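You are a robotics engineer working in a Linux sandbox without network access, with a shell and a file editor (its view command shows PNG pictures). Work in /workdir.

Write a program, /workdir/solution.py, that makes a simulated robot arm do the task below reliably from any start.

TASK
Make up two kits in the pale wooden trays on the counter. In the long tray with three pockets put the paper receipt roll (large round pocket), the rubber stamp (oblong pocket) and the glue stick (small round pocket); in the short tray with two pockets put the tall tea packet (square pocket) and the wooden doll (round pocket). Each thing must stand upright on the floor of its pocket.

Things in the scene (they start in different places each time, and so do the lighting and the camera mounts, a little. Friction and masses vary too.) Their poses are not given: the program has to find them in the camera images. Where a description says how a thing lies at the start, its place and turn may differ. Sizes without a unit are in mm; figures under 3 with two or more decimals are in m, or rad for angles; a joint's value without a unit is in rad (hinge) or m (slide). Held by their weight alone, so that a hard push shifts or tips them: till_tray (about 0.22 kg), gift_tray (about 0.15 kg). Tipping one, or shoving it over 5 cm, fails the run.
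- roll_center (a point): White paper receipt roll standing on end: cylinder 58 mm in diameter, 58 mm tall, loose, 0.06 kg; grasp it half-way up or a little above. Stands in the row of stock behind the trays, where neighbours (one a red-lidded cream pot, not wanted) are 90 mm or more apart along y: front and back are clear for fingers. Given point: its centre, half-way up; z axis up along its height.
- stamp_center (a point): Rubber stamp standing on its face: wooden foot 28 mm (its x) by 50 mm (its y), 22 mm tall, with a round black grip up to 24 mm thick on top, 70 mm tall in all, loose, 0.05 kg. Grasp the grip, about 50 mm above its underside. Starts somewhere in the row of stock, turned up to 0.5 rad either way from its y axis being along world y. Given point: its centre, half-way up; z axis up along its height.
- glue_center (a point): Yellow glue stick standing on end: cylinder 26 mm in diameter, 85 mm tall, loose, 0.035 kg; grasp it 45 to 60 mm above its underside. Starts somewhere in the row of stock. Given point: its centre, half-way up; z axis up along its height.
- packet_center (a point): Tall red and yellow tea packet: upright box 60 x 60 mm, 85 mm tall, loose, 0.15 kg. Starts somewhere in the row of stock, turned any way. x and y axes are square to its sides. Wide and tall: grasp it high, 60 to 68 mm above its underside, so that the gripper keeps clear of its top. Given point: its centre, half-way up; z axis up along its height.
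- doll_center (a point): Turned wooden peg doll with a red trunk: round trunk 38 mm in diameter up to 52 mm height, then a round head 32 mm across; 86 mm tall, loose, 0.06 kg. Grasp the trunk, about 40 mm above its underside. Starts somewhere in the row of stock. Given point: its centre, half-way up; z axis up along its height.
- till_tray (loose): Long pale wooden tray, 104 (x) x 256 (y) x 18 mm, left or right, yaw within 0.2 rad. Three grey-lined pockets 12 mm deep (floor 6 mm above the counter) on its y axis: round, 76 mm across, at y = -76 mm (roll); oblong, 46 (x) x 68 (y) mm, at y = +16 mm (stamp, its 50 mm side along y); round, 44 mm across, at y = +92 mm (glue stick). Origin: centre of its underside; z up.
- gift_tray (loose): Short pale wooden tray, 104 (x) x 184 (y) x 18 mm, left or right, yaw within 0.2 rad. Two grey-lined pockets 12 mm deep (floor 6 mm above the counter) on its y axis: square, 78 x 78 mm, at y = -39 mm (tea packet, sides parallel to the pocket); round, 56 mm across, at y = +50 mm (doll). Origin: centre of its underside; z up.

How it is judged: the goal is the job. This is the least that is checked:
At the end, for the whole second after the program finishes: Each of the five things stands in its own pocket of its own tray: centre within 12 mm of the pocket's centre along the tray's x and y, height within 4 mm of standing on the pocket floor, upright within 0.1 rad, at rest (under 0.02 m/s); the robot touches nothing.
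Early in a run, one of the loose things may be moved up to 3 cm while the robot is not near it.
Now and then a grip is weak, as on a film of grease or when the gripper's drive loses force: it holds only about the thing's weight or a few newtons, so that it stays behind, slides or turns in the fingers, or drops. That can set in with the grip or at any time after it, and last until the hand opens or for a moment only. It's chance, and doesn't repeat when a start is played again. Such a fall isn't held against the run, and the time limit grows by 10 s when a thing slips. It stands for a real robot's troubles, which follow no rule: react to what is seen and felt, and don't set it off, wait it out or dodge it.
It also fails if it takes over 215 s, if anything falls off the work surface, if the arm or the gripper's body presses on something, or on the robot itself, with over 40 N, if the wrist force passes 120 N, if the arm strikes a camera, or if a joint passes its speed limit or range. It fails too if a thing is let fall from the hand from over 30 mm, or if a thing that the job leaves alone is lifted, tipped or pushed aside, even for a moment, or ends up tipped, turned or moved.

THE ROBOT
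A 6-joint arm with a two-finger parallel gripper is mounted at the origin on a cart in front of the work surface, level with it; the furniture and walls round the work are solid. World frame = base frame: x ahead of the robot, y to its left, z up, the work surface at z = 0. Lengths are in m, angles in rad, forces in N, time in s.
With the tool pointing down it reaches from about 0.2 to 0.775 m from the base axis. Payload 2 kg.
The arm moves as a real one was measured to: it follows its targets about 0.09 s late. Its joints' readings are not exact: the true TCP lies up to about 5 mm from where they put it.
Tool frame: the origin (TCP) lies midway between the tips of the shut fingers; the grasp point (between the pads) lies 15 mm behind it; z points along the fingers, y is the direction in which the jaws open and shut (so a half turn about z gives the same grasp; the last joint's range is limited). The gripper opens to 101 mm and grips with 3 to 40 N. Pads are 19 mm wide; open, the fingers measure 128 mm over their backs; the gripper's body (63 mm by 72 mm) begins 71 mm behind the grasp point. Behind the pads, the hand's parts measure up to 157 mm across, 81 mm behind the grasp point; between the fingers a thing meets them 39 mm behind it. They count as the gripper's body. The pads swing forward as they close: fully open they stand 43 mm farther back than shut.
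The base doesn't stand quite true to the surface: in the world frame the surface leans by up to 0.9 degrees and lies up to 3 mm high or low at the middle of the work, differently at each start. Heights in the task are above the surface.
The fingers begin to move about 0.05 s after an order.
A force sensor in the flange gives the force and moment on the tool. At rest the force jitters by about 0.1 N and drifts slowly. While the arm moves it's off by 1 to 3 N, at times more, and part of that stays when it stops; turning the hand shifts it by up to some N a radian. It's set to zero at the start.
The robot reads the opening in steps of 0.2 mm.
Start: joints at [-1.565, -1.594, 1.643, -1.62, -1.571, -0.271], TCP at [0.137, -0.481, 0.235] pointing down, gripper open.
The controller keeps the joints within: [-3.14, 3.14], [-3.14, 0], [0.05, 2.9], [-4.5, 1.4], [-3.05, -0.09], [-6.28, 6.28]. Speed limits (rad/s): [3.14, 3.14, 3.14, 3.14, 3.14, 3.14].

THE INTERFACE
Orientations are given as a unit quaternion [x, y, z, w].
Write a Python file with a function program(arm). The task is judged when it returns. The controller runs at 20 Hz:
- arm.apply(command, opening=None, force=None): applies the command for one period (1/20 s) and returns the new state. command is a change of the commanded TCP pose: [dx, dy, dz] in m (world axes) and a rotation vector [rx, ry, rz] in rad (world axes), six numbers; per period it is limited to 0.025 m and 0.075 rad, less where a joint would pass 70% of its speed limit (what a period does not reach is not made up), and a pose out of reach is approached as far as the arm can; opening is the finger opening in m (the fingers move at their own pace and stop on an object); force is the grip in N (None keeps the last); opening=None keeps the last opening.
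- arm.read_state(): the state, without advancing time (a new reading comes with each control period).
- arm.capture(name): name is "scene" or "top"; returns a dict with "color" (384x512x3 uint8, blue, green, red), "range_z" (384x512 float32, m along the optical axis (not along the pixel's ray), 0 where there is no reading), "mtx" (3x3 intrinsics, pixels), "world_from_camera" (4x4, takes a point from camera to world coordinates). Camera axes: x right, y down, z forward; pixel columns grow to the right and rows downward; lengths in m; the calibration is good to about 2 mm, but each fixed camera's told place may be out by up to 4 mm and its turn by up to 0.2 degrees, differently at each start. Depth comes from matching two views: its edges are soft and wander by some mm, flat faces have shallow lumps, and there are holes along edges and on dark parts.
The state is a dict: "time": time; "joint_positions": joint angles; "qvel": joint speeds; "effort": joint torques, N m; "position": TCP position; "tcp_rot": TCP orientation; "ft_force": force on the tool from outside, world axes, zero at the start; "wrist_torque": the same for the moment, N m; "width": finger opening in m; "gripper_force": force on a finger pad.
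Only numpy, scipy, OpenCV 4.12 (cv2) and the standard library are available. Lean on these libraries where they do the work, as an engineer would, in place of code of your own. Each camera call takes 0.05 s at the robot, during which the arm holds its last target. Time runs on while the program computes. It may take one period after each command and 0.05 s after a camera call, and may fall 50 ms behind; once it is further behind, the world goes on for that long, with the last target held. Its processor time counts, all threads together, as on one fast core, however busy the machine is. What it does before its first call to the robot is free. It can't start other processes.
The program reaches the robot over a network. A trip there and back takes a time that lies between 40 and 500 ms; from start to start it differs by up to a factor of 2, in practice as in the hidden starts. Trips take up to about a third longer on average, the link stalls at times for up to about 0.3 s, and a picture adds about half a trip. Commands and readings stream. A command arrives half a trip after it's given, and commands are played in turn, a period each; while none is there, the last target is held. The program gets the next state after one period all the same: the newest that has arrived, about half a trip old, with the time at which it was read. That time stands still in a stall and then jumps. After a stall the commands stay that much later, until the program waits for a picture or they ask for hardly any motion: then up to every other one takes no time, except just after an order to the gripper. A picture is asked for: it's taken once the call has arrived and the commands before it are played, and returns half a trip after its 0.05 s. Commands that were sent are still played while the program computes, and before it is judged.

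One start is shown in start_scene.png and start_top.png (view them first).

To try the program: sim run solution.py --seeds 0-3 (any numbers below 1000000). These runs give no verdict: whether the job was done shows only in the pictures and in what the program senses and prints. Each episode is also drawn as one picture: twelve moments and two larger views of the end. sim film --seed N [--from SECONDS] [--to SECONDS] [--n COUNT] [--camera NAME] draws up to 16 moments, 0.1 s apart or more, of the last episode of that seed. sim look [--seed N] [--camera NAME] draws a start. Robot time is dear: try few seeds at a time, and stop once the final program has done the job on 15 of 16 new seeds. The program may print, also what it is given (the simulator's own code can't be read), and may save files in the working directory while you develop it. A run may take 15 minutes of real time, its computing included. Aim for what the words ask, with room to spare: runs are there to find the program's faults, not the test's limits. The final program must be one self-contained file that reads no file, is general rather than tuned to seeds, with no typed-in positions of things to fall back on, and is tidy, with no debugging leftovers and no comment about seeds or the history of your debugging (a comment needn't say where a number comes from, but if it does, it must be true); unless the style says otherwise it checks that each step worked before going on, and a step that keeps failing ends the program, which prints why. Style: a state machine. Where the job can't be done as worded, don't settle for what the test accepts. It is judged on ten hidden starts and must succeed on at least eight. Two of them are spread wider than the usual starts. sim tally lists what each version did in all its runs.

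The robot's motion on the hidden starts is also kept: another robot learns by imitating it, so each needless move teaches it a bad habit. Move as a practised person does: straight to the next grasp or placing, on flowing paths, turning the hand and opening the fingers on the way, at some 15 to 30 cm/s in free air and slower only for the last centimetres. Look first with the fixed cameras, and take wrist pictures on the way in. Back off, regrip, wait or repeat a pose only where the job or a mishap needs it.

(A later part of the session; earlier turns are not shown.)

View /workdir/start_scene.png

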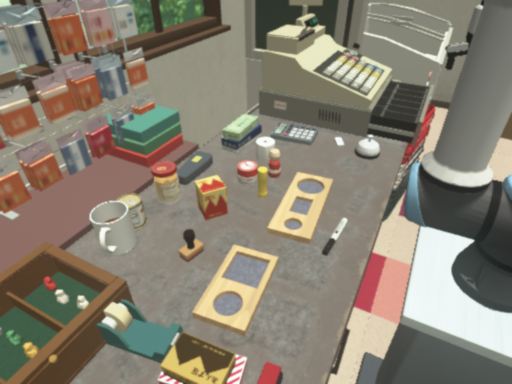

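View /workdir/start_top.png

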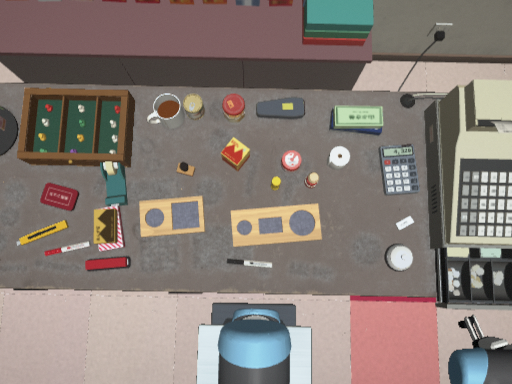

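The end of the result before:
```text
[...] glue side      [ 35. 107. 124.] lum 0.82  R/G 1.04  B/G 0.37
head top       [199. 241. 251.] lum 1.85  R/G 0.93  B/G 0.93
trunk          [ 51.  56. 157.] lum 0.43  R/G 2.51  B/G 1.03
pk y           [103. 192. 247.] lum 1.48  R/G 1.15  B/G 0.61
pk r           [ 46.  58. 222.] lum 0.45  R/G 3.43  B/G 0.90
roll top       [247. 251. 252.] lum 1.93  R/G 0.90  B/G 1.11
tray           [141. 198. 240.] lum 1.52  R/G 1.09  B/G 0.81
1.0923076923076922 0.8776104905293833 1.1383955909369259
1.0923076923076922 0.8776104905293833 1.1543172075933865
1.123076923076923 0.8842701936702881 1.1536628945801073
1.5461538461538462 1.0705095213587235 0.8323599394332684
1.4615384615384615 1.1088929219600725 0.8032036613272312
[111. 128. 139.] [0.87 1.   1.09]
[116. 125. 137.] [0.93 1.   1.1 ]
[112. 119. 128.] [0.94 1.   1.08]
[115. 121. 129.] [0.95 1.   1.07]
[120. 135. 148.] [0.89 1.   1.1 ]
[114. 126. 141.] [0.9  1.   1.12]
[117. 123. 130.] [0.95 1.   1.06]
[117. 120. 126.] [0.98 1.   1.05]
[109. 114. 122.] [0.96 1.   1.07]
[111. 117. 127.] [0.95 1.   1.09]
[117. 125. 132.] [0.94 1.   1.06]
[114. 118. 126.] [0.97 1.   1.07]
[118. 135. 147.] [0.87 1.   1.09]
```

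```bash
cd /workdir; cat > src/c_vision.py <<'E'
# ------------------------------------------------------------------ seeing

Fit = namedtuple("Fit", "pose quality support")  # support: number of edge points found

COUNTER_TINT = np.array([0.93, 1.0, 1.08])  # blue, green, red of the counter under neutral light
ON_SURFACE = np.array([0.03, 0.03, 1e-5, 1e-5, 1e-5, 0.3])  # spreads of position and turn for a fit
ANYHOW = np.array([0.02, 0.02, 0.008, 0.3, 0.3, 0.3])
GOOD = 0.5


def in_work_area(points):
    return np.all((points[..., :2] > WORK_LOW) & (points[..., :2] < WORK_HIGH), axis=-1)


class Camera:
    """A fixed camera, levelled and white-balanced on the counter in its first picture."""

    def __init__(self, picture):
        self.matrix = np.asarray(picture["mtx"], float)
        self.pose = told = np.asarray(picture["world_from_camera"], float)
        rows, columns = np.indices(picture["range_z"].shape)
        self.rays = (np.dstack([columns, rows, np.ones_like(rows)]) @ inverse(self.matrix).T).astype(np.float32)

        points = moved(told, self.rays[::2, ::2] * picture["range_z"][::2, ::2, None])
        flat = in_work_area(points) & (np.abs(points[..., 2]) < 20 * MM)
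        points, colours = points[flat], picture["color"][::2, ::2][flat]
        middle = np.r_[(WORK_LOW + WORK_HIGH) / 2, 0]
        design = np.c_[points[:, :2] - middle[:2], np.ones(len(points))]
        on_plane = np.ones(len(points), bool)
        for tolerance in np.array([10, 7, 5, 4, 4, 4]) * MM:
            slope_x, slope_y, height = plane = np.linalg.lstsq(design[on_plane], points[on_plane, 2])[0]
            on_plane = np.abs(points[:, 2] - design @ plane) < tolerance
        self.pose = about(middle, (-slope_y, slope_x, 0)) @ pose_of(-height * UP) @ told
        self.told = told
        self.gain = (COUNTER_TINT / np.median(colours[on_plane], axis=0)).astype(np.float32)


class View:
    """One picture, with its pixels sorted into colours."""

    def __init__(self, camera, picture):
        self.camera = camera
        self.depth = np.where(picture["range_z"] > 0, picture["range_z"], np.float32(9))
        self.nearest = cv2.erode(self.depth, np.ones((5, 5), np.uint8))
        blue, green, red = (c * g + np.float32(0.01) for c, g in zip(cv2.split(picture["color"]), camera.gain))
        warm, cool = red / green, blue / green
        self.paint = np.zeros(green.shape, np.uint8)
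        for colour, pixels in (
                (RED, warm > 1.45),
                (YELLOW, (cool < 0.72) & (warm < 1.2) & (green > 0.55)),
                (WOOD, (cool > 0.55) & (cool < 0.86) & (warm > 1.1) & (warm <= 1.45) & (green > 0.55)),
                (PALE, (cool > 0.7) & (cool < 0.97) & (warm < 1.2) & (green > 1.18)),
                (WHITE, (cool > 0.9) & (warm < 1.12) & (green > 1.4)),
                (GREY, (cool > 0.9) & (warm < 1.12) & (green > 0.7)),
                (BLACK, (warm < 1.35) & (green < 0.65))):
            self.paint |= pixels * np.uint8(colour)
        self.tones = cv2.merge([green, 2 * (red - green), 2 * (green - blue)])

    @property
    def eye(self):
        return self.camera.pose[:3, 3]

    @cached_property
    def points(self):
        return cv2.transform(self.camera.rays * self.depth[..., None], self.camera.pose[:3])

    @cached_property
    def contrast(self):
        """Edge strength from 0 to 1, widened so that a coarse search cannot step over it."""
        steps = cv2.morphologyEx(self.tones, cv2.MORPH_GRADIENT, np.ones((3, 3), np.uint8))
        return np.minimum(cv2.transform(steps, np.ones((1, 3))) / 0.6, 1)

    def project(self, points):
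        local = moved(self.camera.matrix @ inverse(self.camera.pose)[:3] if False else
                      np.vstack([self.camera.matrix @ inverse(self.camera.pose)[:3], [0, 0, 0, 1]]), points)
        return local[..., :2] / local[..., 2:], local[..., 2]

    def lookup(self, points):
        """Index into the flattened picture and depth of each point."""
        pixels, depth = self.project(points)
        rows, columns = self.depth.shape
        u, v = np.rint(np.moveaxis(pixels, -1, 0)).astype(int)
        return v.clip(0, rows - 1) * columns + u.clip(0, columns - 1), depth

    def in_sight(self, points, bodies):
        """Which points none of the bodies, given as (shape, pose), hides."""
        clear = np.ones(len(points), bool)
        for shape, pose in bodies:
            back = inverse(pose)
            clear &= ~shape.hides(moved(back, points), moved(back, self.eye))
        return clear

    def outline(self, shape, pose, blockers=()):
        """Points and directions of the edges that the shape would show."""
        point, direction, front, back = shape.edges.swapaxes(0, 1)
        sight = moved(inverse(pose), self.eye) - point
        shown = (np.sum(front * sight, 1) > 0) & (np.sum(back * sight, 1) <= 0)
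        points, directions = moved(pose, point[shown]), direction[shown] @ pose[:3, :3].T
        clear = self.in_sight(points, [(shape, pose), *blockers])
        return points[clear], directions[clear]

    def skin(self, shape, pose, blockers=()):
        """Points and colours of the surface that the shape would show, evenly spread in the picture."""
        facing = np.sum(unit(moved(inverse(pose), self.eye) - shape.skin) * shape.normals, 1)
        shown = facing > np.random.default_rng(0).uniform(0.15, 0.8, len(facing))
        points = moved(pose, shape.skin[shown])
        clear = self.in_sight(points, [(shape, pose), *blockers])
        return points[clear], shape.paint[shown][clear]

    def agreement(self, points, paint):
        """Along the last axis: how many points show their colour and depth, and how many are in sight."""
        index, depth = self.lookup(points)
        seen = self.depth.flat[index] > depth - 25 * MM
        right = (self.paint.flat[index] & paint > 0) & (self.nearest.flat[index] < depth + 12 * MM)
        return np.sum(right & seen, -1), np.sum(seen, -1)

    def edge_offsets(self, points, directions, window):
        """For each edge point in sight: pixels to the picture's edge, its weight, and pixels per metre."""
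        index, depth = self.lookup(points)
        seen = self.nearest.flat[index] > depth - 45 * MM
        points, directions, depth = points[seen], directions[seen], depth[seen]
        if not len(points):
            return points, np.zeros(0), np.zeros(0), points
        pixels = self.project(points)[0]
        slopes = (self.project(points[:, None] + 0.1 * MM * np.eye(3))[0] - pixels[:, None]) / (0.1 * MM)
        across = unit(np.einsum("nk,nkj->nj", directions, slopes))[:, ::-1] * [1, -1]
        steps = np.arange(-8, 8.1, 0.5)
        line = (pixels[:, None] + steps[:, None] * across[:, None]).astype(np.float32)
        tones = cv2.remap(self.tones, line, None, cv2.INTER_CUBIC)
        change = norm(tones[:, 4:] - tones[:, :-4], axis=2)
        before, peak, after = change[:, :-2], change[:, 1:-1], change[:, 2:]
        strength = np.where((peak >= before) & (peak > after), np.clip((peak - 0.06) / 0.3, 0, 1), 0)
        offset = steps[3:-3] + 0.25 * (after - before) / np.maximum(2 * peak - before - after, 1e-6)
        weight = strength * np.exp(-0.5 * (np.clip(offset, -9, 9) / window) ** 2)
        best = np.arange(len(points)), weight.argmax(1)
        return points, offset[best].clip(-9, 9), weight[best], np.einsum("nkj,nj->nk", slopes, across)


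def fit(shape, start, views, spread=ON_SURFACE, blockers=(), frame=None, windows=(3, 2.5, 2, 1.5, 1, 1)):
    """Draw the shape's edges onto those in the pictures.

    spread says how far it may shift along and turn about the axes of frame (default: at its centre).
    """
    frame = pose_of(moved(start, shape.centre)) if frame is None else frame
    change, pose = np.zeros(6), start
    for step, window in enumerate(windows):
        if step % 2 == 0:
            outlines, outlined = [view.outline(shape, pose, blockers) for view in views], pose
        since = pose @ inverse(outlined)
        found = [view.edge_offsets(moved(since, points), directions, window)
                 for view, (points, directions) in zip(views, outlines)]
        points, offset, weight, slopes = (np.concatenate(column) for column in zip(*found))
        slopes = slopes @ frame[:3, :3]
        jacobian = np.c_[slopes, np.cross(moved(inverse(frame), points) - change[:3], slopes)]
        change += np.linalg.solve(jacobian.T * weight @ jacobian + np.diag(spread ** -2.0),
                                  jacobian.T @ (weight * offset) - change / spread ** 2)
        pose = frame @ pose_of(change[:3], change[3:]) @ inverse(frame) @ start
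    right, seen = np.sum([view.agreement(*view.skin(shape, pose, blockers)) for view in views], axis=0)
    return Fit(pose, right / (seen + 2) * np.sqrt(weight.sum() / (len(weight) + 2)), weight.sum())


def scan(shape, poses, shifts, views, keep):
    """Try each pose at each shift; return the best few that lie apart."""
    scores = []
    for pose in poses:
        right = seen = contrast = 0
        for view in views:
            points, paint = view.skin(shape, pose)
            stride = len(points) // 50 + 1
            counts = view.agreement(points[::stride] + shifts[:, None], paint[::stride])
            right, seen = right + counts[0], seen + counts[1]
            rim = view.outline(shape, pose)[0]
            index = view.lookup(rim[::len(rim) // 30 + 1] + shifts[:, None])[0]
            contrast = contrast + view.contrast.flat[index].mean(1)
        scores.append(right / (seen + 8) * (contrast / len(views) + 0.3))
    scores, best = np.array(scores), []
    turns = Rotation.from_matrix([pose[:3, :3] for pose in poses])
    for _ in range(keep):
        which, where = np.unravel_index(scores.argmax(), scores.shape)
        best.append((scores[which, where], pose_of(shifts[where]) @ poses[which]))
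        alike = (turns * turns[which].inv()).magnitude() < 0.7
        scores[np.ix_(alike, norm(shifts - shifts[where], axis=1) < 15 * MM)] = 0
    return best


def standing_poses(name):
    if name in TRAYS:
        yaws = np.arange(-0.4, 0.41, 0.1)
    else:
        symmetry = THINGS[name].symmetry
        yaws = np.arange(-np.pi / symmetry, np.pi / symmetry, np.pi / 12) if symmetry else [0]
    return [pose_of(rotvec=yaw * UP) for yaw in yaws]


def search(name, poses, views, allowed, spread=ON_SURFACE):
    """Best fit of the poses anywhere on the counter; allowed(points) says where to look."""
    shape, top = SHAPES[name], views[0]
    height = moved(poses[0], shape.corners)[:, 2].max()
    colours = np.bitwise_or.reduce(shape.paint) & (255 - GREY)
    z = top.points[..., 2]
    spots = top.points[(top.paint & colours > 0) & (z > max(height - 30 * MM, 3 * MM)) & (z < height + 15 * MM)]
    spots = spots[in_work_area(spots)]
    spots = spots[allowed(spots)]
    if not len(spots):
        return Fit(poses[0], 0, 0)
    cell, reach = (8 * MM, 3) if name in TRAYS else (5 * MM, 1)
    grid = np.zeros(np.rint((WORK_HIGH - WORK_LOW) / cell).astype(int) + 1, np.uint8)
    grid[tuple(np.rint((spots[:, :2] - WORK_LOW) / cell).astype(int).T)] = 1
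    grid = cv2.morphologyEx(grid, cv2.MORPH_CLOSE, np.ones((2 * reach + 1,) * 2, np.uint8))
    if name in TRAYS:
        grid = cv2.erode(grid, np.ones((7, 7), np.uint8))
    places = np.argwhere(grid) * cell + WORK_LOW
    if not len(places):
        return Fit(poses[0], 0, 0)
    middle = places.mean(0)
    poses = [pose_of(np.r_[middle, 0]) @ pose for pose in poses]
    starts = scan(shape, poses, np.c_[places - middle, np.zeros(len(places))], views[:1], keep=3)
    return max((fit(shape, start, views, spread) for score, start in starts if score >= 0.7 * starts[0][0]),
               key=lambda found: found.quality)

E
python3 - <<'E'
import re
s=open('/workdir/src/c_vision.py').read()
s=s.replace('''        local = moved(self.camera.matrix @ inverse(self.camera.pose)[:3] if False else
                      np.vstack([self.camera.matrix @ inverse(self.camera.pose)[:3], [0, 0, 0, 1]]), points)
''','''        local = moved(self.camera.matrix @ inverse(self.camera.pose)[:3], points)
''')
open('/workdir/src/c_vision.py','w').write(s)
E
cat > dv.py <<'E'
import os
os.environ['OMP_NUM_THREADS']='1';os.environ['OPENBLAS_NUM_THREADS']='1'
import pickle,glob,time
exec(''.join(open(f).read() for f in sorted(glob.glob('/workdir/src/[a-y]_*.py'))))
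cv2.setNumThreads(1)
np.set_printoptions(precision=4,suppress=True,linewidth=160)
def draw(pic,view,bodies,box=None,k=3):
    im=cv2.resize(pic['color'],None,fx=k,fy=k,interpolation=cv2.INTER_CUBIC)
    for sh,po in bodies:
        p,_=view.outline(sh,po)
        for u,v in view.project(p)[0]: cv2.circle(im,(int((u+.5)*k),int((v+.5)*k)),1,(255,0,255),-1)
    if box: im=im[box[1]*k:box[3]*k,box[0]*k:box[2]*k]
    return im
E
cat > t1.py <<'E'
from dv import *
ims=[]
for f in sorted(glob.glob('data/g*.pkl')):
    d=pickle.load(open(f,'rb'))
    t=time.time()
    pics=[d['top0'],d['scene0']];cams=[Camera(p) for p in pics];print('cam',time.time()-t);t=time.time()
    views=[View(c,p) for c,p in zip(cams,pics)];print('view',time.time()-t)
    B=[[],[]]
    for n,sh in SHAPES.items():
        t=time.time()
        r=search(n,standing_poses(n),views[:1],lambda p:np.ones(len(p),bool));t1=time.time()
        s=fit(sh,r.pose,views[1:]);t2=time.time()
        print(n,r.pose[:2,3],round(yaw_of(r.pose),3),'q %.2f %.0f | scene q %.2f %.0f'%(r.quality,r.support,s.quality,s.support),(s.pose-r.pose)[:2,3]*1000,round(yaw_of(s.pose)-yaw_of(r.pose),3),'t %.3f %.3f'%(t1-t,t2-t1))
        B[0].append((sh,r.pose));B[1].append((sh,s.pose))
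    ims.append(np.hstack([draw(pics[0],views[0],B[0],(120,100,390,310)),draw(pics[1],views[1],B[1],(120,130,390,340))]))
cv2.imwrite('pics/z.png',np.vstack(ims))
E
python3 t1.py
```

View /workdir/pics/z.png

```text
cam 0.20015788078308105
view 0.06414794921875
till tray [ 0.4444 -0.059 ] 0.073 q 0.96 190 | scene q 0.81 181 [-6.7061 -1.4851] 0.003 t 0.123 0.024
gift tray [ 0.4472 -0.0982] 0.073 q 0.65 110 | scene q 0.55 112 [-6.2562 -1.4792] -0.002 t 0.142 0.025
packet [0.6373 0.2147] -0.648 q 0.87 99 | scene q 0.85 83 [-6.9606 -2.8691] 0.037 t 0.175 0.022
roll [0.5511 0.2464] 0.136 q 0.80 65 | scene q 0.69 45 [-6.9884 -1.3253] -0.177 t 0.036 0.022
doll [ 0.7504 -0.299 ] -0.13 q 0.69 17 | scene q 0.50 13 [  6.0607 -28.4057] 0.052 t 0.083 0.020
glue [ 0.613  -0.0175] 0.276 q 0.88 41 | scene q 0.89 57 [-7.8075 -0.8749] -0.021 t 0.066 0.019
stamp [0.5369 0.0987] -0.031 q 0.86 73 | scene q 0.76 83 [-7.7263 -1.5213] 0.053 t 0.307 0.026
cam 0.1292095184326172
view 0.028959989547729492
till tray [ 0.4239 -0.1174] 0.008 q 0.96 207 | scene q 0.82 178 [ 5.6702 -5.0158] 0.004 t 0.126 0.028
gift tray [ 0.4242 -0.1559] 0.009 q 0.65 109 | scene q 0.56 112 [ 6.2475 -6.0497] -0.001 t 0.158 0.029
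packet [0.5511 0.013 ] -0.247 q 0.87 96 | scene q 0.84 99 [ 5.7059 -6.6586] -0.012 t 0.189 0.024
roll [ 0.6129 -0.1006] -0.007 q 0.82 58 | scene q 0.73 41 [ 4.4372 -3.9078] -0.255 t 0.052 0.017
doll [ 0.7573 -0.2955] -0.012 q 0.72 19 | scene q 0.54 13 [  7.9878 -30.8677] -0.066 t 0.093 0.020
glue [0.6479 0.2021] 0.297 q 0.60 59 | scene q 0.85 60 [ 4.5084 -3.9219] 0.289 t 0.070 0.021
stamp [ 0.6761 -0.0037] 0.052 q 0.80 77 | scene q 0.73 88 [ 4.9366 -3.8312] 0.083 t 0.365 0.027
```

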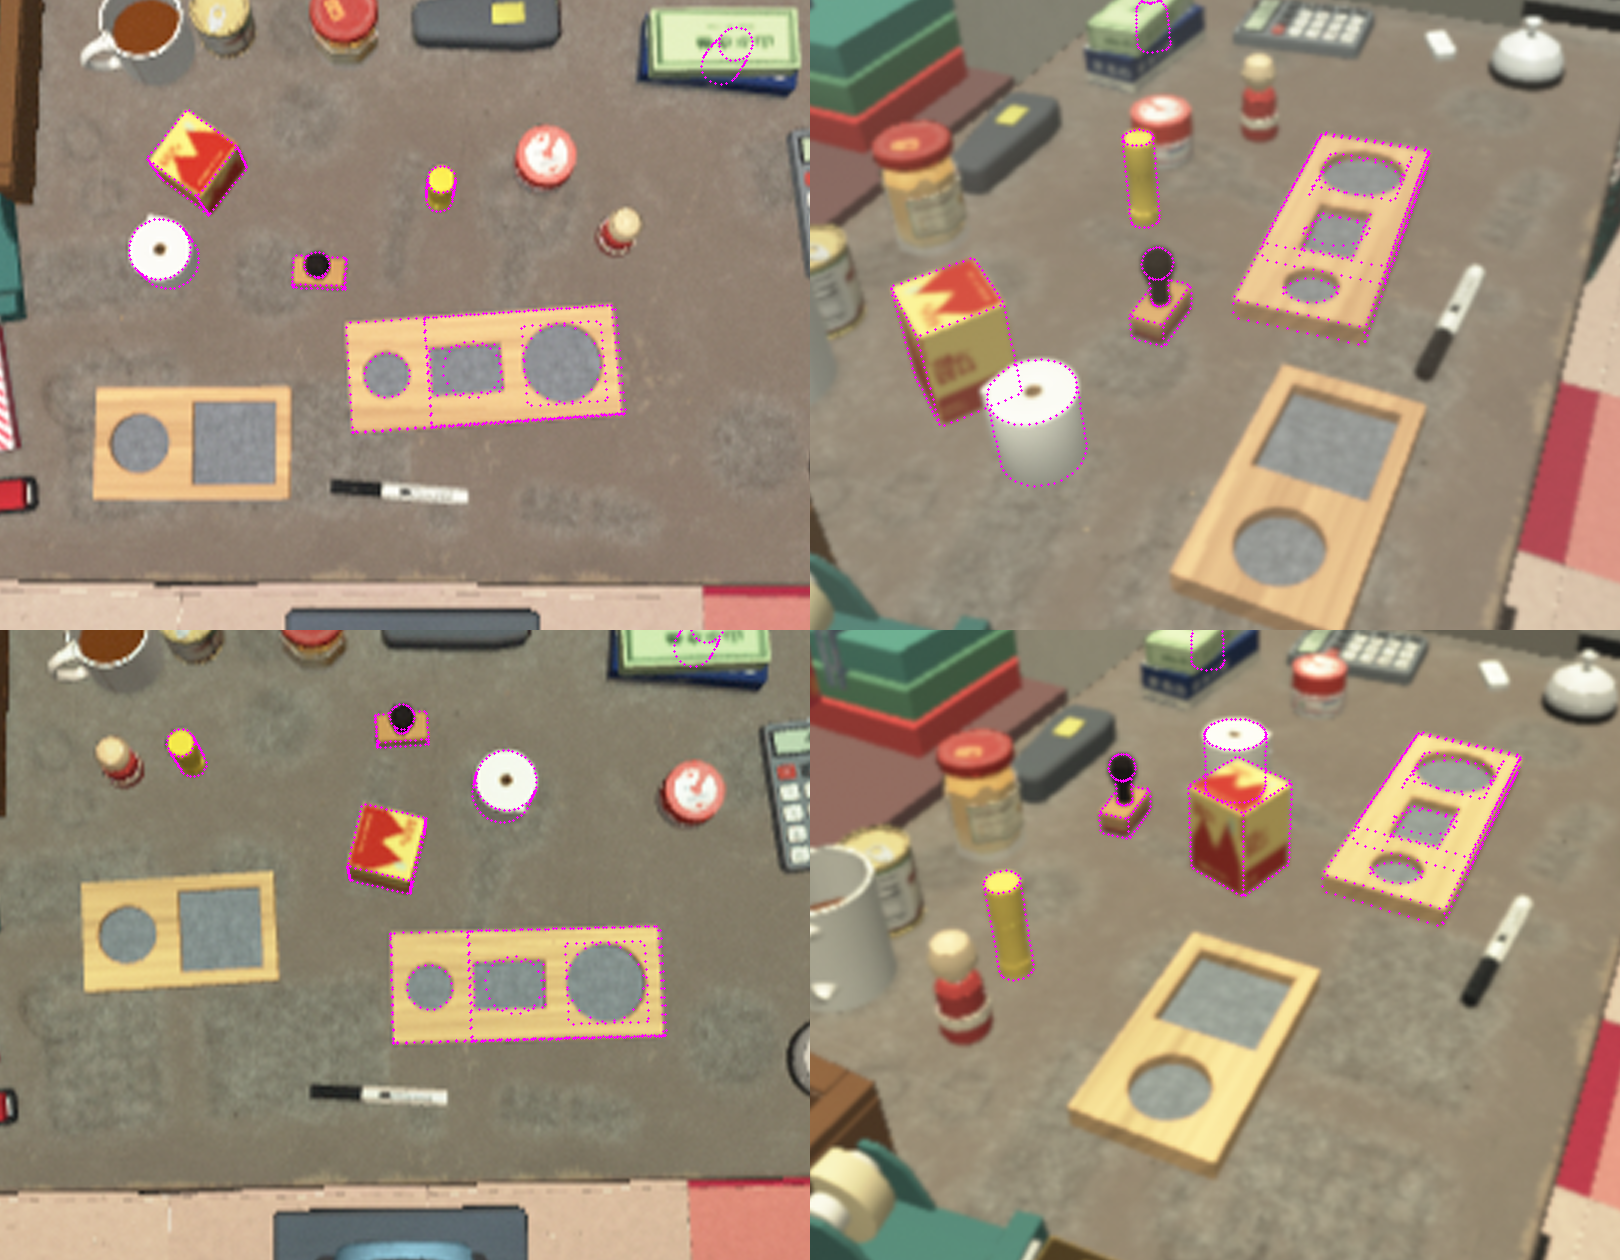

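```bash
cd /workdir; python3 - <<'E'
s=open('src/c_vision.py').read()
s=s.replace('''    cell, reach = (8 * MM, 3) if name in TRAYS else (5 * MM, 1)
''','''    cell = 8 * MM if name in TRAYS else 5 * MM
''')
s=s.replace('''    grid = cv2.morphologyEx(grid, cv2.MORPH_CLOSE, np.ones((2 * reach + 1,) * 2, np.uint8))
    if name in TRAYS:
        grid = cv2.erode(grid, np.ones((7, 7), np.uint8))
''','''    grid = ndimage.binary_fill_holes(cv2.morphologyEx(grid, cv2.MORPH_CLOSE, np.ones((3, 3), np.uint8)))
    if name in TRAYS:
        grid = ndimage.binary_erosion(grid, iterations=4)
''')
s=s.replace("(PALE, (cool > 0.7) & (cool < 0.97) & (warm < 1.2) & (green > 1.18))","(PALE, (cool > 0.7) & (cool < 0.97) & (warm > 0.96) & (warm < 1.2) & (green > 1.18))")
open('src/c_vision.py','w').write(s)
s=open('src/b_models.py').read()
s=s.replace('''Shape((turned((19, 0), (19, 22), (17, 46), (12, 53)), RED | PALE | WOOD),
''','''Shape((turned((19, 0), (19, 28)), RED | PALE | WOOD), (turned((19, 28), (17, 46), (12, 53)), RED),
''')
a=s.index('class Shape:');b=s.index('    def hides(');c=s.index('class TrayShape')
solid='''class Solid:
    """A union of convex parts, each given by its corners."""

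    def __init__(self, parts):
        self.corners = np.vstack(parts)
        self.hulls = [ConvexHull(corners) for corners in parts]
        self.faces = [np.unique(hull.equations.round(6), axis=0) for hull in self.hulls]

'''+s[b:c]
s=s[:a]+solid+s[a:b].rstrip()+'\n\n\n'+s[c:]
s=s.replace('class Shape:\n    """A union of convex parts, each given as','class Shape(Solid):\n    """A solid to look for, its parts given as')
s=s.replace("        self.corners = np.vstack([corners for corners, _ in parts])\n","        super().__init__([corners for corners, _ in parts])\n")
s=s.replace("self.faces, edges, skin, normals, paint = [], [], [], [], []","edges, skin, normals, paint = [], [], [], []")
s=s.replace('''        for corners, colours in parts:
            hull = ConvexHull(corners)
            self.faces.append(np.unique(hull.equations.round(6), axis=0))
''','''        for hull, (corners, colours) in zip(self.hulls, parts):
''')
open('src/b_models.py','w').write(s)
s=open('src/a_head.py').read()
s=s.replace("import cached_property","import cached_property, lru_cache")
open('src/a_head.py','w').write(s)
E
cat > src/d_robot.py <<'E'
# ------------------------------------------------------------------ the robot

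FULL_OPENING = 101 * MM
HAND_DOWN = np.array([[0.0, -1, 0], [-1, 0, 0], [0, 0, -1]])  # fingers down, jaws along x
SPEED, TURN_RATE, ACCELERATION = 0.28, 1.0, 0.8


def pad_setback(opening):
    """How far behind the TCP the finger tips stand; they swing on links of about 55 mm."""
    return 55 * MM * (0.998 - np.sqrt(1 - (0.058 + opening / (110 * MM)) ** 2))


@lru_cache
def hand_parts(opening_mm):
    """Corners of the pads, finger links and body in the tool frame."""
    half, tip = opening_mm / 2, -pad_setback(opening_mm * MM) / MM
    parts = []
    for side in (-1, 1):
        parts.append(lattice([-9.5, 9.5], [side * half, side * (half + 13.5)], [tip, tip - 32]))
        link = [(half + 2, tip - 32), (half + 16, tip - 32), (half + 28, tip - 53), (36, -125), (10, -86)]
        parts.append(np.array([(x, side * y, z) for x in (-15, 15) for y, z in link]))
    parts.append(lattice([-32, 32], [-36, 36], [-86, -233]))
    return [part * MM for part in parts]


@lru_cache
def hand_solid(opening_mm):
    return Solid(hand_parts(opening_mm))


@lru_cache
def hand_points(opening_mm):
    """Samples of the hand, close enough together that nothing on the counter fits between them."""
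    points = []
    for part in hand_parts(opening_mm):
        first, second = np.triu_indices(len(part), 1)
        points += [part[first] + share * (part[second] - part[first]) for share in np.linspace(0, 1, 5)]
    points = np.vstack(points)
    cell = np.where(points[:, 2:] > -pad_setback(opening_mm * MM) - 33 * MM, 8 * MM, 20 * MM)
    return points[np.unique(np.c_[np.floor(points / cell), cell], axis=0, return_index=True)[1]]


def attitude_of(tool):
    """The hand's turn as (lean about x, lean about y, yaw), all zero for HAND_DOWN."""
    back = -tool[:3, 2]
    lean = unit(np.cross(UP, back)) * np.arccos(np.clip(back[2], -1, 1))
    return np.r_[lean[:2], yaw_of(pose_of(rotvec=-lean)[:3, :3] @ tool[:3, :3] @ HAND_DOWN.T)]


def tool_poses(positions, attitudes):
    poses = np.tile(np.eye(4), (len(positions), 1, 1))
    turns = Rotation.from_rotvec(attitudes * [1, 1, 0]) * Rotation.from_rotvec(attitudes * UP)
    poses[:, :3, :3], poses[:, :3, 3] = turns.as_matrix() @ HAND_DOWN, positions
    return poses


def within_reach(tool):
    """Whether the arm can take this pose, neither stretched out nor folded onto its base."""
    hand = tool[:3, 2]
    wrist = tool[:3, 3] - 0.333 * hand
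    radius = norm(wrist[:2])
    if radius < 0.24 or hand[2] > -0.4:
        return False
    heading = np.arctan2(wrist[1], wrist[0]) - np.arcsin(0.133 / radius)
    left = np.array([-np.sin(heading), np.cos(heading), 0])
    forearm_end = wrist - 0.133 * left - 0.1 * unit(np.cross(hand, left))
    return 0.25 < norm(forearm_end - 0.1625 * UP) < 0.80


def smoothstep(share):
    share = np.clip(share, 0, 1)
    return share * share * (3 - 2 * share)


def arc(start, end, height, rise, run):
    """Tool poses up from start, across at the height and down onto end, turning on the way.

    Each corner is rounded over `rise` vertically and `run` horizontally.
    """
    a, b = start[:3, 3], end[:3, 3]
    over_a, over_b = np.r_[a[:2], height], np.r_[b[:2], height]
    across = unit(over_b - over_a) * min(run, norm(over_b - over_a) / 2)
    leave, arrive = over_a - min(rise, height - a[2]) * UP, over_b - min(rise, height - b[2]) * UP
    share = np.linspace(0, 1, 20)[:, None]
    corners = [(1 - share) ** 2 * p + 2 * share * (1 - share) * q + share ** 2 * r
               for p, q, r in ((leave, over_a, over_a + across), (over_b - across, over_b, arrive))]
    knots = np.vstack([a, *corners, b])
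    length = np.r_[0, np.cumsum(norm(np.diff(knots, axis=0), axis=1) + 1e-9)]
    samples = np.linspace(0, length[-1], 120)
    positions = np.column_stack([np.interp(samples, length, column) for column in knots.T])
    turned_share = smoothstep((samples - length[4]) / (length[-5] - length[4]))[:, None]
    return tool_poses(positions, attitude_of(start) + turned_share * (attitude_of(end) - attitude_of(start)))


def line(start, end):
    share = np.linspace(0, 1, 30)[:, None]
    return tool_poses(start[:3, 3] + share * (end - start)[:3, 3],
                      attitude_of(start) + share * (attitude_of(end) - attitude_of(start)))


def timed(path, first_speed, last_speed):
    """Positions, rotations and share of the path done for each period, slow near either end."""
    positions, turns = path[:, :3, 3], Rotation.from_matrix(path[:, :3, :3])
    steps = np.diff(positions, axis=0)
    lengths = np.maximum(norm(steps, axis=1), (turns[1:] * turns[:-1].inv()).magnitude() * SPEED / TURN_RATE) + 1e-7
    done = np.r_[0, np.cumsum(lengths)]
    bend = np.r_[0, norm(np.diff(steps / lengths[:, None], axis=0), axis=1) / lengths[1:], 0]
    limit = np.minimum.reduce([np.sqrt(2 * ACCELERATION / (bend + 1e-6)).clip(0.05, SPEED),
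                               first_speed + 6 * done, last_speed + 4 * (done[-1] - done)])
    limit[[0, -1]] = 0
    speed = np.sqrt((limit ** 2 + 2 * ACCELERATION * np.abs(done[:, None] - done)).min(1))
    times = np.r_[0, np.cumsum(2 * lengths / (speed[1:] + speed[:-1]))]
    ticks = np.linspace(0, times[-1], int(times[-1] / PERIOD) + 2)[1:]
    ticks = np.convolve(np.r_[0, 0, ticks, ticks[-1], ticks[-1]], [0.25, 0.5, 0.25], "valid").clip(0, times[-1])
    return (np.column_stack([np.interp(ticks, times, column) for column in positions.T]),
            Slerp(times, turns)(ticks).as_matrix(), np.interp(ticks, times, done / done[-1]))


class Robot:
    """The arm, commanded in the counter frame."""

    def __init__(self, arm):
        self.arm = arm
        self.state = arm.read_state()
        self.target = self.reading()  # last commanded pose, in the arm's own terms
        self.opening = FULL_OPENING
        self.counter_from_arm = np.eye(4)

    def reading(self):
        return pose_of(self.state["position"], Rotation.from_quat(self.state["tcp_rot"]).as_rotvec())

    @property
    def tool(self):
        return self.counter_from_arm @ self.target

    @property
    def width(self):
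        return self.state["width"]

    def body(self):
        return hand_solid(round(self.width / MM)), self.tool

    def hold(self, periods=1, opening=None, force=None):
        self.opening = self.opening if opening is None else opening
        for _ in range(periods):
            self.state = self.arm.apply(np.zeros(6), self.opening, force)

    def follow(self, path, first_speed=0.08, last_speed=0.04, opening=None, alarm=lambda: False):
        """Run along the path, changing the opening on the way; False if the alarm stopped it."""
        pose, arm_from_counter = np.eye(4), inverse(self.counter_from_arm)
        for pose[:3, 3], pose[:3, :3], share in zip(*timed(path, first_speed, last_speed)):
            if opening is not None and (opening > self.opening or share > 0.3):
                self.opening = opening
            goal = arm_from_counter @ pose
            step = np.r_[(goal - self.target)[:3, 3], turn_between(self.target, goal)]
            self.send(step)
            if alarm():
                for _ in range(int(norm(step[:3]) / (3 * MM))):
                    step = step * 0.65
                    self.send(step)
                return False
        return True

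    def send(self, step):
        self.state = self.arm.apply(step, self.opening)
        self.target = pose_of(self.target[:3, 3] + step[:3], step[3:]) @ pose_of(-self.target[:3, 3]) @ self.target

    def capture(self, name):
        picture = self.arm.capture(name)
        self.state = self.arm.read_state()
        return picture

E
sed -i 's/^from scipy.spatial.transform import Rotation/from scipy.spatial.transform import Rotation, Slerp/' src/a_head.py
cat > src/e_world.py <<'E'
# ------------------------------------------------------------------ what is where

MAP_LOW, MAP_SIZE, CELL = np.array([0.0, -0.8]), (260, 400), 4 * MM


def cells_of(points):
    return np.rint((points[..., :2] - MAP_LOW) / CELL).astype(int).clip(0, np.array(MAP_SIZE) - 1)


class Terrain:
    """Heights of everything that is in the way, widened by 0, 1, 2 ... cells."""

    def __init__(self, clutter, bodies):
        heights = clutter.copy()
        for shape, pose in bodies:
            for hull in shape.hulls:
                corners = moved(pose, hull.points)
                layer = np.zeros_like(heights)
                cv2.fillConvexPoly(layer, cv2.convexHull(cells_of(corners)[:, ::-1].astype(np.int32)),
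                                   corners[:, 2].max())
                np.maximum(heights, layer, out=heights)
        self.layers = np.array([cv2.dilate(heights, cv2.getStructuringElement(cv2.MORPH_ELLIPSE, (2 * r + 1,) * 2))
                                for r in range(7)])

    def clearance(self, tools, points, headroom):
        """For each tool pose, the sideways gap between its points and anything less than headroom below."""
        points = points @ tools[:, :3, :3].swapaxes(1, 2) + tools[:, None, :3, 3]
        x, y = np.moveaxis(cells_of(points), -1, 0)
        free = points[..., 2] - np.reshape(headroom, (-1, 1)) > self.layers[:, x, y]
        return (free.all(2).sum(0) - 1) * CELL


class World:
    """Poses of the trays and things, and a height map of all the rest."""

    def __init__(self, robot):
        self.robot = robot
        pictures = {name: robot.capture(name) for name in ("top", "scene")}
        self.cameras = {name: Camera(picture) for name, picture in pictures.items()}
        top, scene = views = [View(self.cameras[name], picture) for name, picture in pictures.items()]
        self.poses = {}
        for name in SHAPES:
            found = search(name, standing_poses(name), [top], self.unclaimed)
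            print(name, found.quality, found.pose[:2, 3], yaw_of(found.pose))
            if found.quality < GOOD:
                raise RuntimeError(f"cannot see the {name}")
            self.poses[name] = found.pose
        self.align(top, scene)
        self.clutter = self.map_clutter(top)

    def unclaimed(self, points):
        return np.all([SHAPES[name].distance(moved(inverse(pose), points)) > 6 * MM
                       for name, pose in self.poses.items()] + [np.ones(len(points), bool)], axis=0)

    def align(self, top, scene):
        """Meet half-way between the cameras' accounts of where the trays are."""
        seen_top, seen_scene = [], []
        for name, shape in TRAYS.items():
            pose = self.poses[name]
            shifts = lattice(*[np.arange(-15, 16, 3) * MM] * 2, [0])
            found = fit(shape, scan(shape, [pose], shifts, [scene], keep=1)[0][1], [scene])
            seen_top.append(moved(pose, shape.corners))
            seen_scene.append(moved(found.pose, shape.corners))
        seen_top, seen_scene = np.vstack(seen_top), np.vstack(seen_scene)
        centre_top, centre_scene = seen_top.mean(0), seen_scene.mean(0)
        turn = Rotation.align_vectors(seen_scene - centre_scene, seen_top - centre_top)[0].as_rotvec() * UP
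        half = pose_of((centre_scene - centre_top) / 2) @ about(centre_top, turn / 2)
        print('align', (centre_scene - centre_top) / MM, turn)
        top.camera.pose, scene.camera.pose = half @ top.camera.pose, inverse(half) @ scene.camera.pose
        self.poses = {name: half @ pose for name, pose in self.poses.items()}
        self.robot.counter_from_arm = np.mean([c.pose @ inverse(c.told) for c in self.cameras.values()], axis=0)
        del top.points

    def map_clutter(self, top):
        covered = np.zeros(top.depth.shape, np.uint8)
        for shape, pose in self.bodies():
            pixels = np.rint(top.project(moved(pose, shape.corners))[0]).astype(np.int32)
            cv2.fillConvexPoly(covered, cv2.convexHull(pixels), 1)
        points = top.points[cv2.dilate(covered, np.ones((9, 9), np.uint8)) == 0]
        points = points[(points[:, 0] > 0.24) & (points[:, 2] > 10 * MM)]
        heights = np.zeros(MAP_SIZE, np.float32)
        np.maximum.at(heights, tuple(cells_of(points).T), points[:, 2])
        return cv2.medianBlur(heights, 3)

    def bodies(self, without=None):
        return [(SHAPES[name], pose) for name, pose in self.poses.items() if name != without]

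    def terrain(self, without=None):
        return Terrain(self.clutter, self.bodies(without))

    def look(self, *names):
        return [View(self.cameras[name], self.robot.capture(name)) for name in names]

    def pocket(self, name):
        thing = THINGS[name]
        return self.poses[thing.tray] @ pose_of((0, thing.pocket_y, POCKET_FLOOR))

E
cat > base.py <<'E'
def program(arm):
    robot=Robot(arm); world=World(robot)
    print('t',robot.state['time'])
    for name in sorted(THINGS,key=lambda n:world.pocket(n)[1,3]):
        th=THINGS[name]; X=world.poses[name]; op=min(FULL_OPENING,th.width+34*MM)
        yaws=np.arange(-6,7)*np.pi/12
        if name=='packet': yaws=yaw_of(X)+np.arange(-2,3)*np.pi/2
        p=X[:3,3]+UP*(th.grasp_height-15*MM-pad_setback(th.width))
        T=tool_poses(np.tile(p,(len(yaws),1)),np.outer(yaws,UP))
        ter=world.terrain(name)
        cl=np.minimum(ter.clearance(T,hand_points(round(op/MM)),4*MM),ter.clearance(T,hand_points(round(th.width/MM)),4*MM))
        k=np.argmin(abs(yaws)+(24*MM-cl)*100); G=T[k]; print(name,yaws[k],cl[k])
        hov=G.copy();hov[2,3]=th.shape.height+5*MM
        robot.follow(arc(robot.tool,hov,max(.135,robot.tool[2,3]),.04,.08),opening=op);robot.hold(3)
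        v=world.look('top','scene')
        f=fit(th.shape,X,v[1:],blockers=[robot.body()]);print(' hover',f.quality,(f.pose-X)[:3,3]*1000)
        if f.quality<.5:
            f=fit(th.shape,scan(th.shape,[X],lattice(*[np.arange(-36,37,4)*MM]*2,[0]),v[1:],1)[0][1],v[1:],blockers=[robot.body()]);print(' hover2',f.quality,(f.pose-X)[:3,3]*1000)
        if f.quality>.5: G=pose_of((f.pose-X)[:3,3])@G;X=f.pose
        robot.follow(line(robot.tool,G));robot.hold(30,0.,20)
        v=world.look('top','scene')
        f=fit(th.shape,X,v[1:],blockers=[robot.body()]);print(' grip',robot.width,robot.state['gripper_force'],robot.state['ft_force'],f.quality,(f.pose-X)[:3,3]*1000,yaw_of(f.pose)-yaw_of(X))
        held=inverse(robot.tool)@f.pose
        Y=world.pocket(name); s=th.symmetry or 24
        P=min((Y@pose_of(rotvec=UP*2*np.pi*i/s)@inverse(held) for i in range(s)),key=lambda P:abs(attitude_of(P)[2]))
        hov=pose_of(UP*.026)@P
        robot.follow(arc(robot.tool,hov,P[2,3]+.12,.025,.05));robot.hold(3)
        v=world.look('top','scene')
        X=robot.tool@held
        f=fit(th.shape,X,v[1:],np.array([5,2,2,20,20,100])*MM,blockers=[robot.body()]);print(' aim',robot.width,f.quality,(f.pose-X)[:3,3]*1000,turn_between(X,f.pose))
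        t=fit(TRAYS[th.tray],world.poses[th.tray],v[1:],blockers=[robot.body()]);print(' tray',t.quality,(t.pose-world.poses[th.tray])[:3,3]*1000)
        robot.follow(line(robot.tool,P),last_speed=.02);robot.hold(10);print(' force',robot.state['ft_force'],(robot.reading()-robot.target)[:3,3]*1000)
        robot.hold(16,th.width+24*MM)
        v=world.look('top','scene')
        world.poses[name]=X=robot.tool@held
        f=fit(th.shape,X,v[1:],blockers=[robot.body()]);print(' rel',f.quality,(f.pose-Y)[:3,3]*1000)
    end=robot.tool.copy();end[:3,3]=(.25,-.35,.24)
    robot.follow(arc(robot.tool,end,.24,.1,.1));v=world.look('top','scene')
    for n in THINGS:
        f=fit(SHAPES[n],world.poses[n],v);print(n,f.quality,(f.pose-world.pocket(n))[:3,3]*1000)
E
cat > rec.py <<'E'

import pickle as _pk, time as _tm, traceback as _tb
_inner=program
class _Rec:
    def __init__(s,arm): s.arm=arm; s.log=[]
    def read_state(s):
        r=s.arm.read_state(); s.log.append(('state',r)); return r
    def apply(s,c,opening=None,force=None):
        r=s.arm.apply(c,opening,force); s.log.append(('apply',r,np.array(c),opening,force)); return r
    def capture(s,n):
        p=s.arm.capture(n); s.log.append(('pic',s.arm.read_state(),n,p)); return p
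def program(arm):
    np.set_printoptions(precision=3,suppress=True,linewidth=200)
    r=_Rec(arm)
    try: _inner(_wrap(r) if '_wrap' in globals() else r)
    except Exception: print(_tb.format_exc())
    f='data/r%d.pkl'%(_tm.time_ns()//10**6%10**8); _pk.dump(r.log,open(f,'wb')); print('LOG',f)
E
python3 t1.py | cut -c1-120; cat src/[a-e]_*.py base.py rec.py > dev.py; sim run dev.py --seeds 0
```

```text
cam 0.2052016258239746
view 0.16686081886291504
till tray [ 0.4444 -0.059 ] 0.073 q 0.96 190 | scene q 0.81 181 [-6.7061 -1.4851] 0.003 t 0.098 0.023
gift tray [0.3722 0.2163] 0.007 q 0.95 169 | scene q 0.81 148 [-6.2741 -2.2613] 0.005 t 0.107 0.021
packet [0.6373 0.2147] -0.648 q 0.87 99 | scene q 0.85 83 [-6.9606 -2.8691] 0.037 t 0.153 0.017
roll [0.5511 0.2464] 0.136 q 0.80 65 | scene q 0.69 45 [-6.9884 -1.3253] -0.177 t 0.047 0.017
doll [ 0.5732 -0.1888] 0.164 q 0.61 54 | scene q 0.59 68 [-6.0502 -2.8507] 0.377 t 0.065 0.022
glue [ 0.613  -0.0175] 0.276 q 0.88 41 | scene q 0.89 57 [-7.8075 -0.8749] -0.021 t 0.056 0.017
stamp [0.5369 0.0987] -0.031 q 0.86 73 | scene q 0.76 83 [-7.7263 -1.5213] 0.053 t 0.274 0.029
cam 0.25688910484313965
view 0.12807798385620117
till tray [ 0.4239 -0.1174] 0.008 q 0.96 207 | scene q 0.82 178 [ 5.6702 -5.0158] 0.004 t 0.134 0.032
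gift tray [0.4808 0.2126] 0.045 q 0.92 169 | scene q 0.81 159 [ 4.4402 -4.9962] 0.004 t 0.145 0.023
packet [0.5511 0.013 ] -0.247 q 0.87 96 | scene q 0.84 99 [ 5.7059 -6.6586] -0.012 t 0.156 0.019
roll [ 0.6129 -0.1006] -0.007 q 0.82 58 | scene q 0.73 41 [ 4.4372 -3.9078] -0.255 t 0.050 0.015
doll [0.6412 0.2677] 0.234 q 0.68 59 | scene q 0.58 54 [ 7.402  -5.0217] 0.129 t 0.063 0.022
glue [0.6479 0.2021] 0.297 q 0.60 59 | scene q 0.85 60 [ 4.5084 -3.9219] 0.289 t 0.057 0.016
stamp [ 0.6761 -0.0037] 0.052 q 0.80 77 | scene q 0.73 88 [ 4.9366 -3.8312] 0.083 t 0.300 0.018
seed 0: ran (74.25 s, 0.62 s of it while the program computed)
  peaks (forces smoothed over 0.04 s; joint_speed as a share of its limit): {'wrist_N': 7.93, 'joint_speed': 0.39}
  printed:
    till tray 0.961701280289978 [ 0.444 -0.059] 0.07312721389200133
    gift tray 0.9525383390770013 [0.372 0.216] 0.0068690130180519724
    packet 0.8701724802543988 [0.637 0.215] -0.6481066644644311
    roll 0.80278349148861 [0.551 0.246] 0.13628497436167902
    doll 0.6984894021705137 [ 0.573 -0.189] -0.2930158363424664
    glue 0.8788934984408794 [ 0.613 -0.017] 0.2758158473940032
    stamp 0.8447250054273729 [0.537 0.099] -0.03781378927490865
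    align [-6.491 -1.872  0.   ] [0.    0.    0.001]
    t 0.7833
    roll 0.7853981633974483 0.024
     hover 0.6933547344171059 [-0.183  0.447  0.   ]
     grip 0.057120000000000004 21.341466922312975 [-2.927  0.169  2.267] 0.6574642723699173 [ 0.328  1.573 -0.   ] -0.03825271071372709
     aim 0.057120000000000004 0.804296431581817 [-0.266 -0.337 -0.2  ] [-0.022  0.    -0.02 ]
     tray 0.8504074198373062 [-0.391  0.494  0.   ]
     force [-0.091  0.107  7.608] [ 0.217 -0.155  0.358]
     rel 0.7983302843735226 [ 0.505 -1.537 -0.   ]
    stamp 0.0 0.024
     hover 0.12177202952472112 [-0.134 -2.202 -0.   ]
     hover2 0.7641535090080205 [ 8.192 13.389 -0.   ]
     grip 0.023324 5.511595052831808 [ 1.63  -0.442  0.529] 0.7162168047303797 [ 2.612 -1.429 -0.   ] 0.09929095808083697
     aim -0.0 0.11077553306816379 [ 0.646  2.814 -3.8  ] [0.004 0.002 0.15 ]
     tray 0.8663624342800059 [-0.355  0.481  0.   ]
     force [ 1.96  -0.325  0.427] [ 0.003 -0.012  0.114]
     rel 0.05017058801080181 [-1.342 -9.461 -0.003]
    glue 0.0 0.024
     hover 0.8712655164191275 [-1.401  0.669 -0.   ]
     grip 0.025228 17.955214083194733 [ 1.5   -0.167  1.85 ] 0.8318449016582706 [ 2.284 -0.581 -0.   ] 0.24836278888681623
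     aim 0.025228 0.8383280911414854 [ 0.659 -0.999 -0.564] [-0.019 -0.004 -0.041]
     tray 0.8448918429820625 [-0.415  0.576  0.   ]
     force [ 1.47  -0.324 -0.137] [-0.043  0.003 -0.037]
     rel 0.8199728076765636 [-0.197  2.031 -0.002]
    packet -0.6475889821197577 0.024
     hover 0.8509655652750856 [ 0.414 -2.066 -0.   ]
     grip 0.060214000000000004 24.553771913051605 [ 4.104 -3.011  1.61 ] 0.8251703071033804 [ 4.752 -4.188 -0.   ] -0.028751624390310315
     aim 0.060214000000000004 0.8693615402804853 [-2.734 -3.45   0.262] [-0.029 -0.008 -0.004]
     tray 0.8073877538900984 [ 0.259 -0.244  0.   ]
     force [ 1.37  -0.358 -1.634] [-0.118 -0.018 -0.095]
     rel 0.8383196940070005 [-3.008 -1.126 -0.006]
    doll 0.0 0.024
     hover 0.5675184952214801 [ 0.69  -1.523 -0.   ]
     grip 0.03213 18.224787565745117 [1.014 0.25  2.833] 0.6414044064142573 [ 0.97   0.475 -0.   ] 0.1372254585461643
     aim 0.031892000000000004 0.6724572735069523 [ 3.72   1.195 -0.87 ] [ 0.    -0.002 -0.002]
     tray 0.7533875878181235 [ 0.094 -0.257  0.   ]
     force [ 2.277 -0.779  0.215] [-0.087 -0.039 -0.022]
     rel 0.5892431660239213 [ 2.191  4.32  -0.001]
    packet 0.8792915576566945 [-3.13  -0.211 -0.006]
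    roll 0.8305131723010869 [ 0.515 -1.158 -0.   ]
    doll 0.7201314700327556 [ 3.341  3.812 -0.001]
    glue 0.8408011927500755 [-0.115  1.153 -0.003]
    stamp 0.06359421890530075 [-9.894  8.964 -0.003]
    LOG data/r26572300.pkl
seed 0 drawn, picture: /workdir/pics/film_3_0.png
1 run
```

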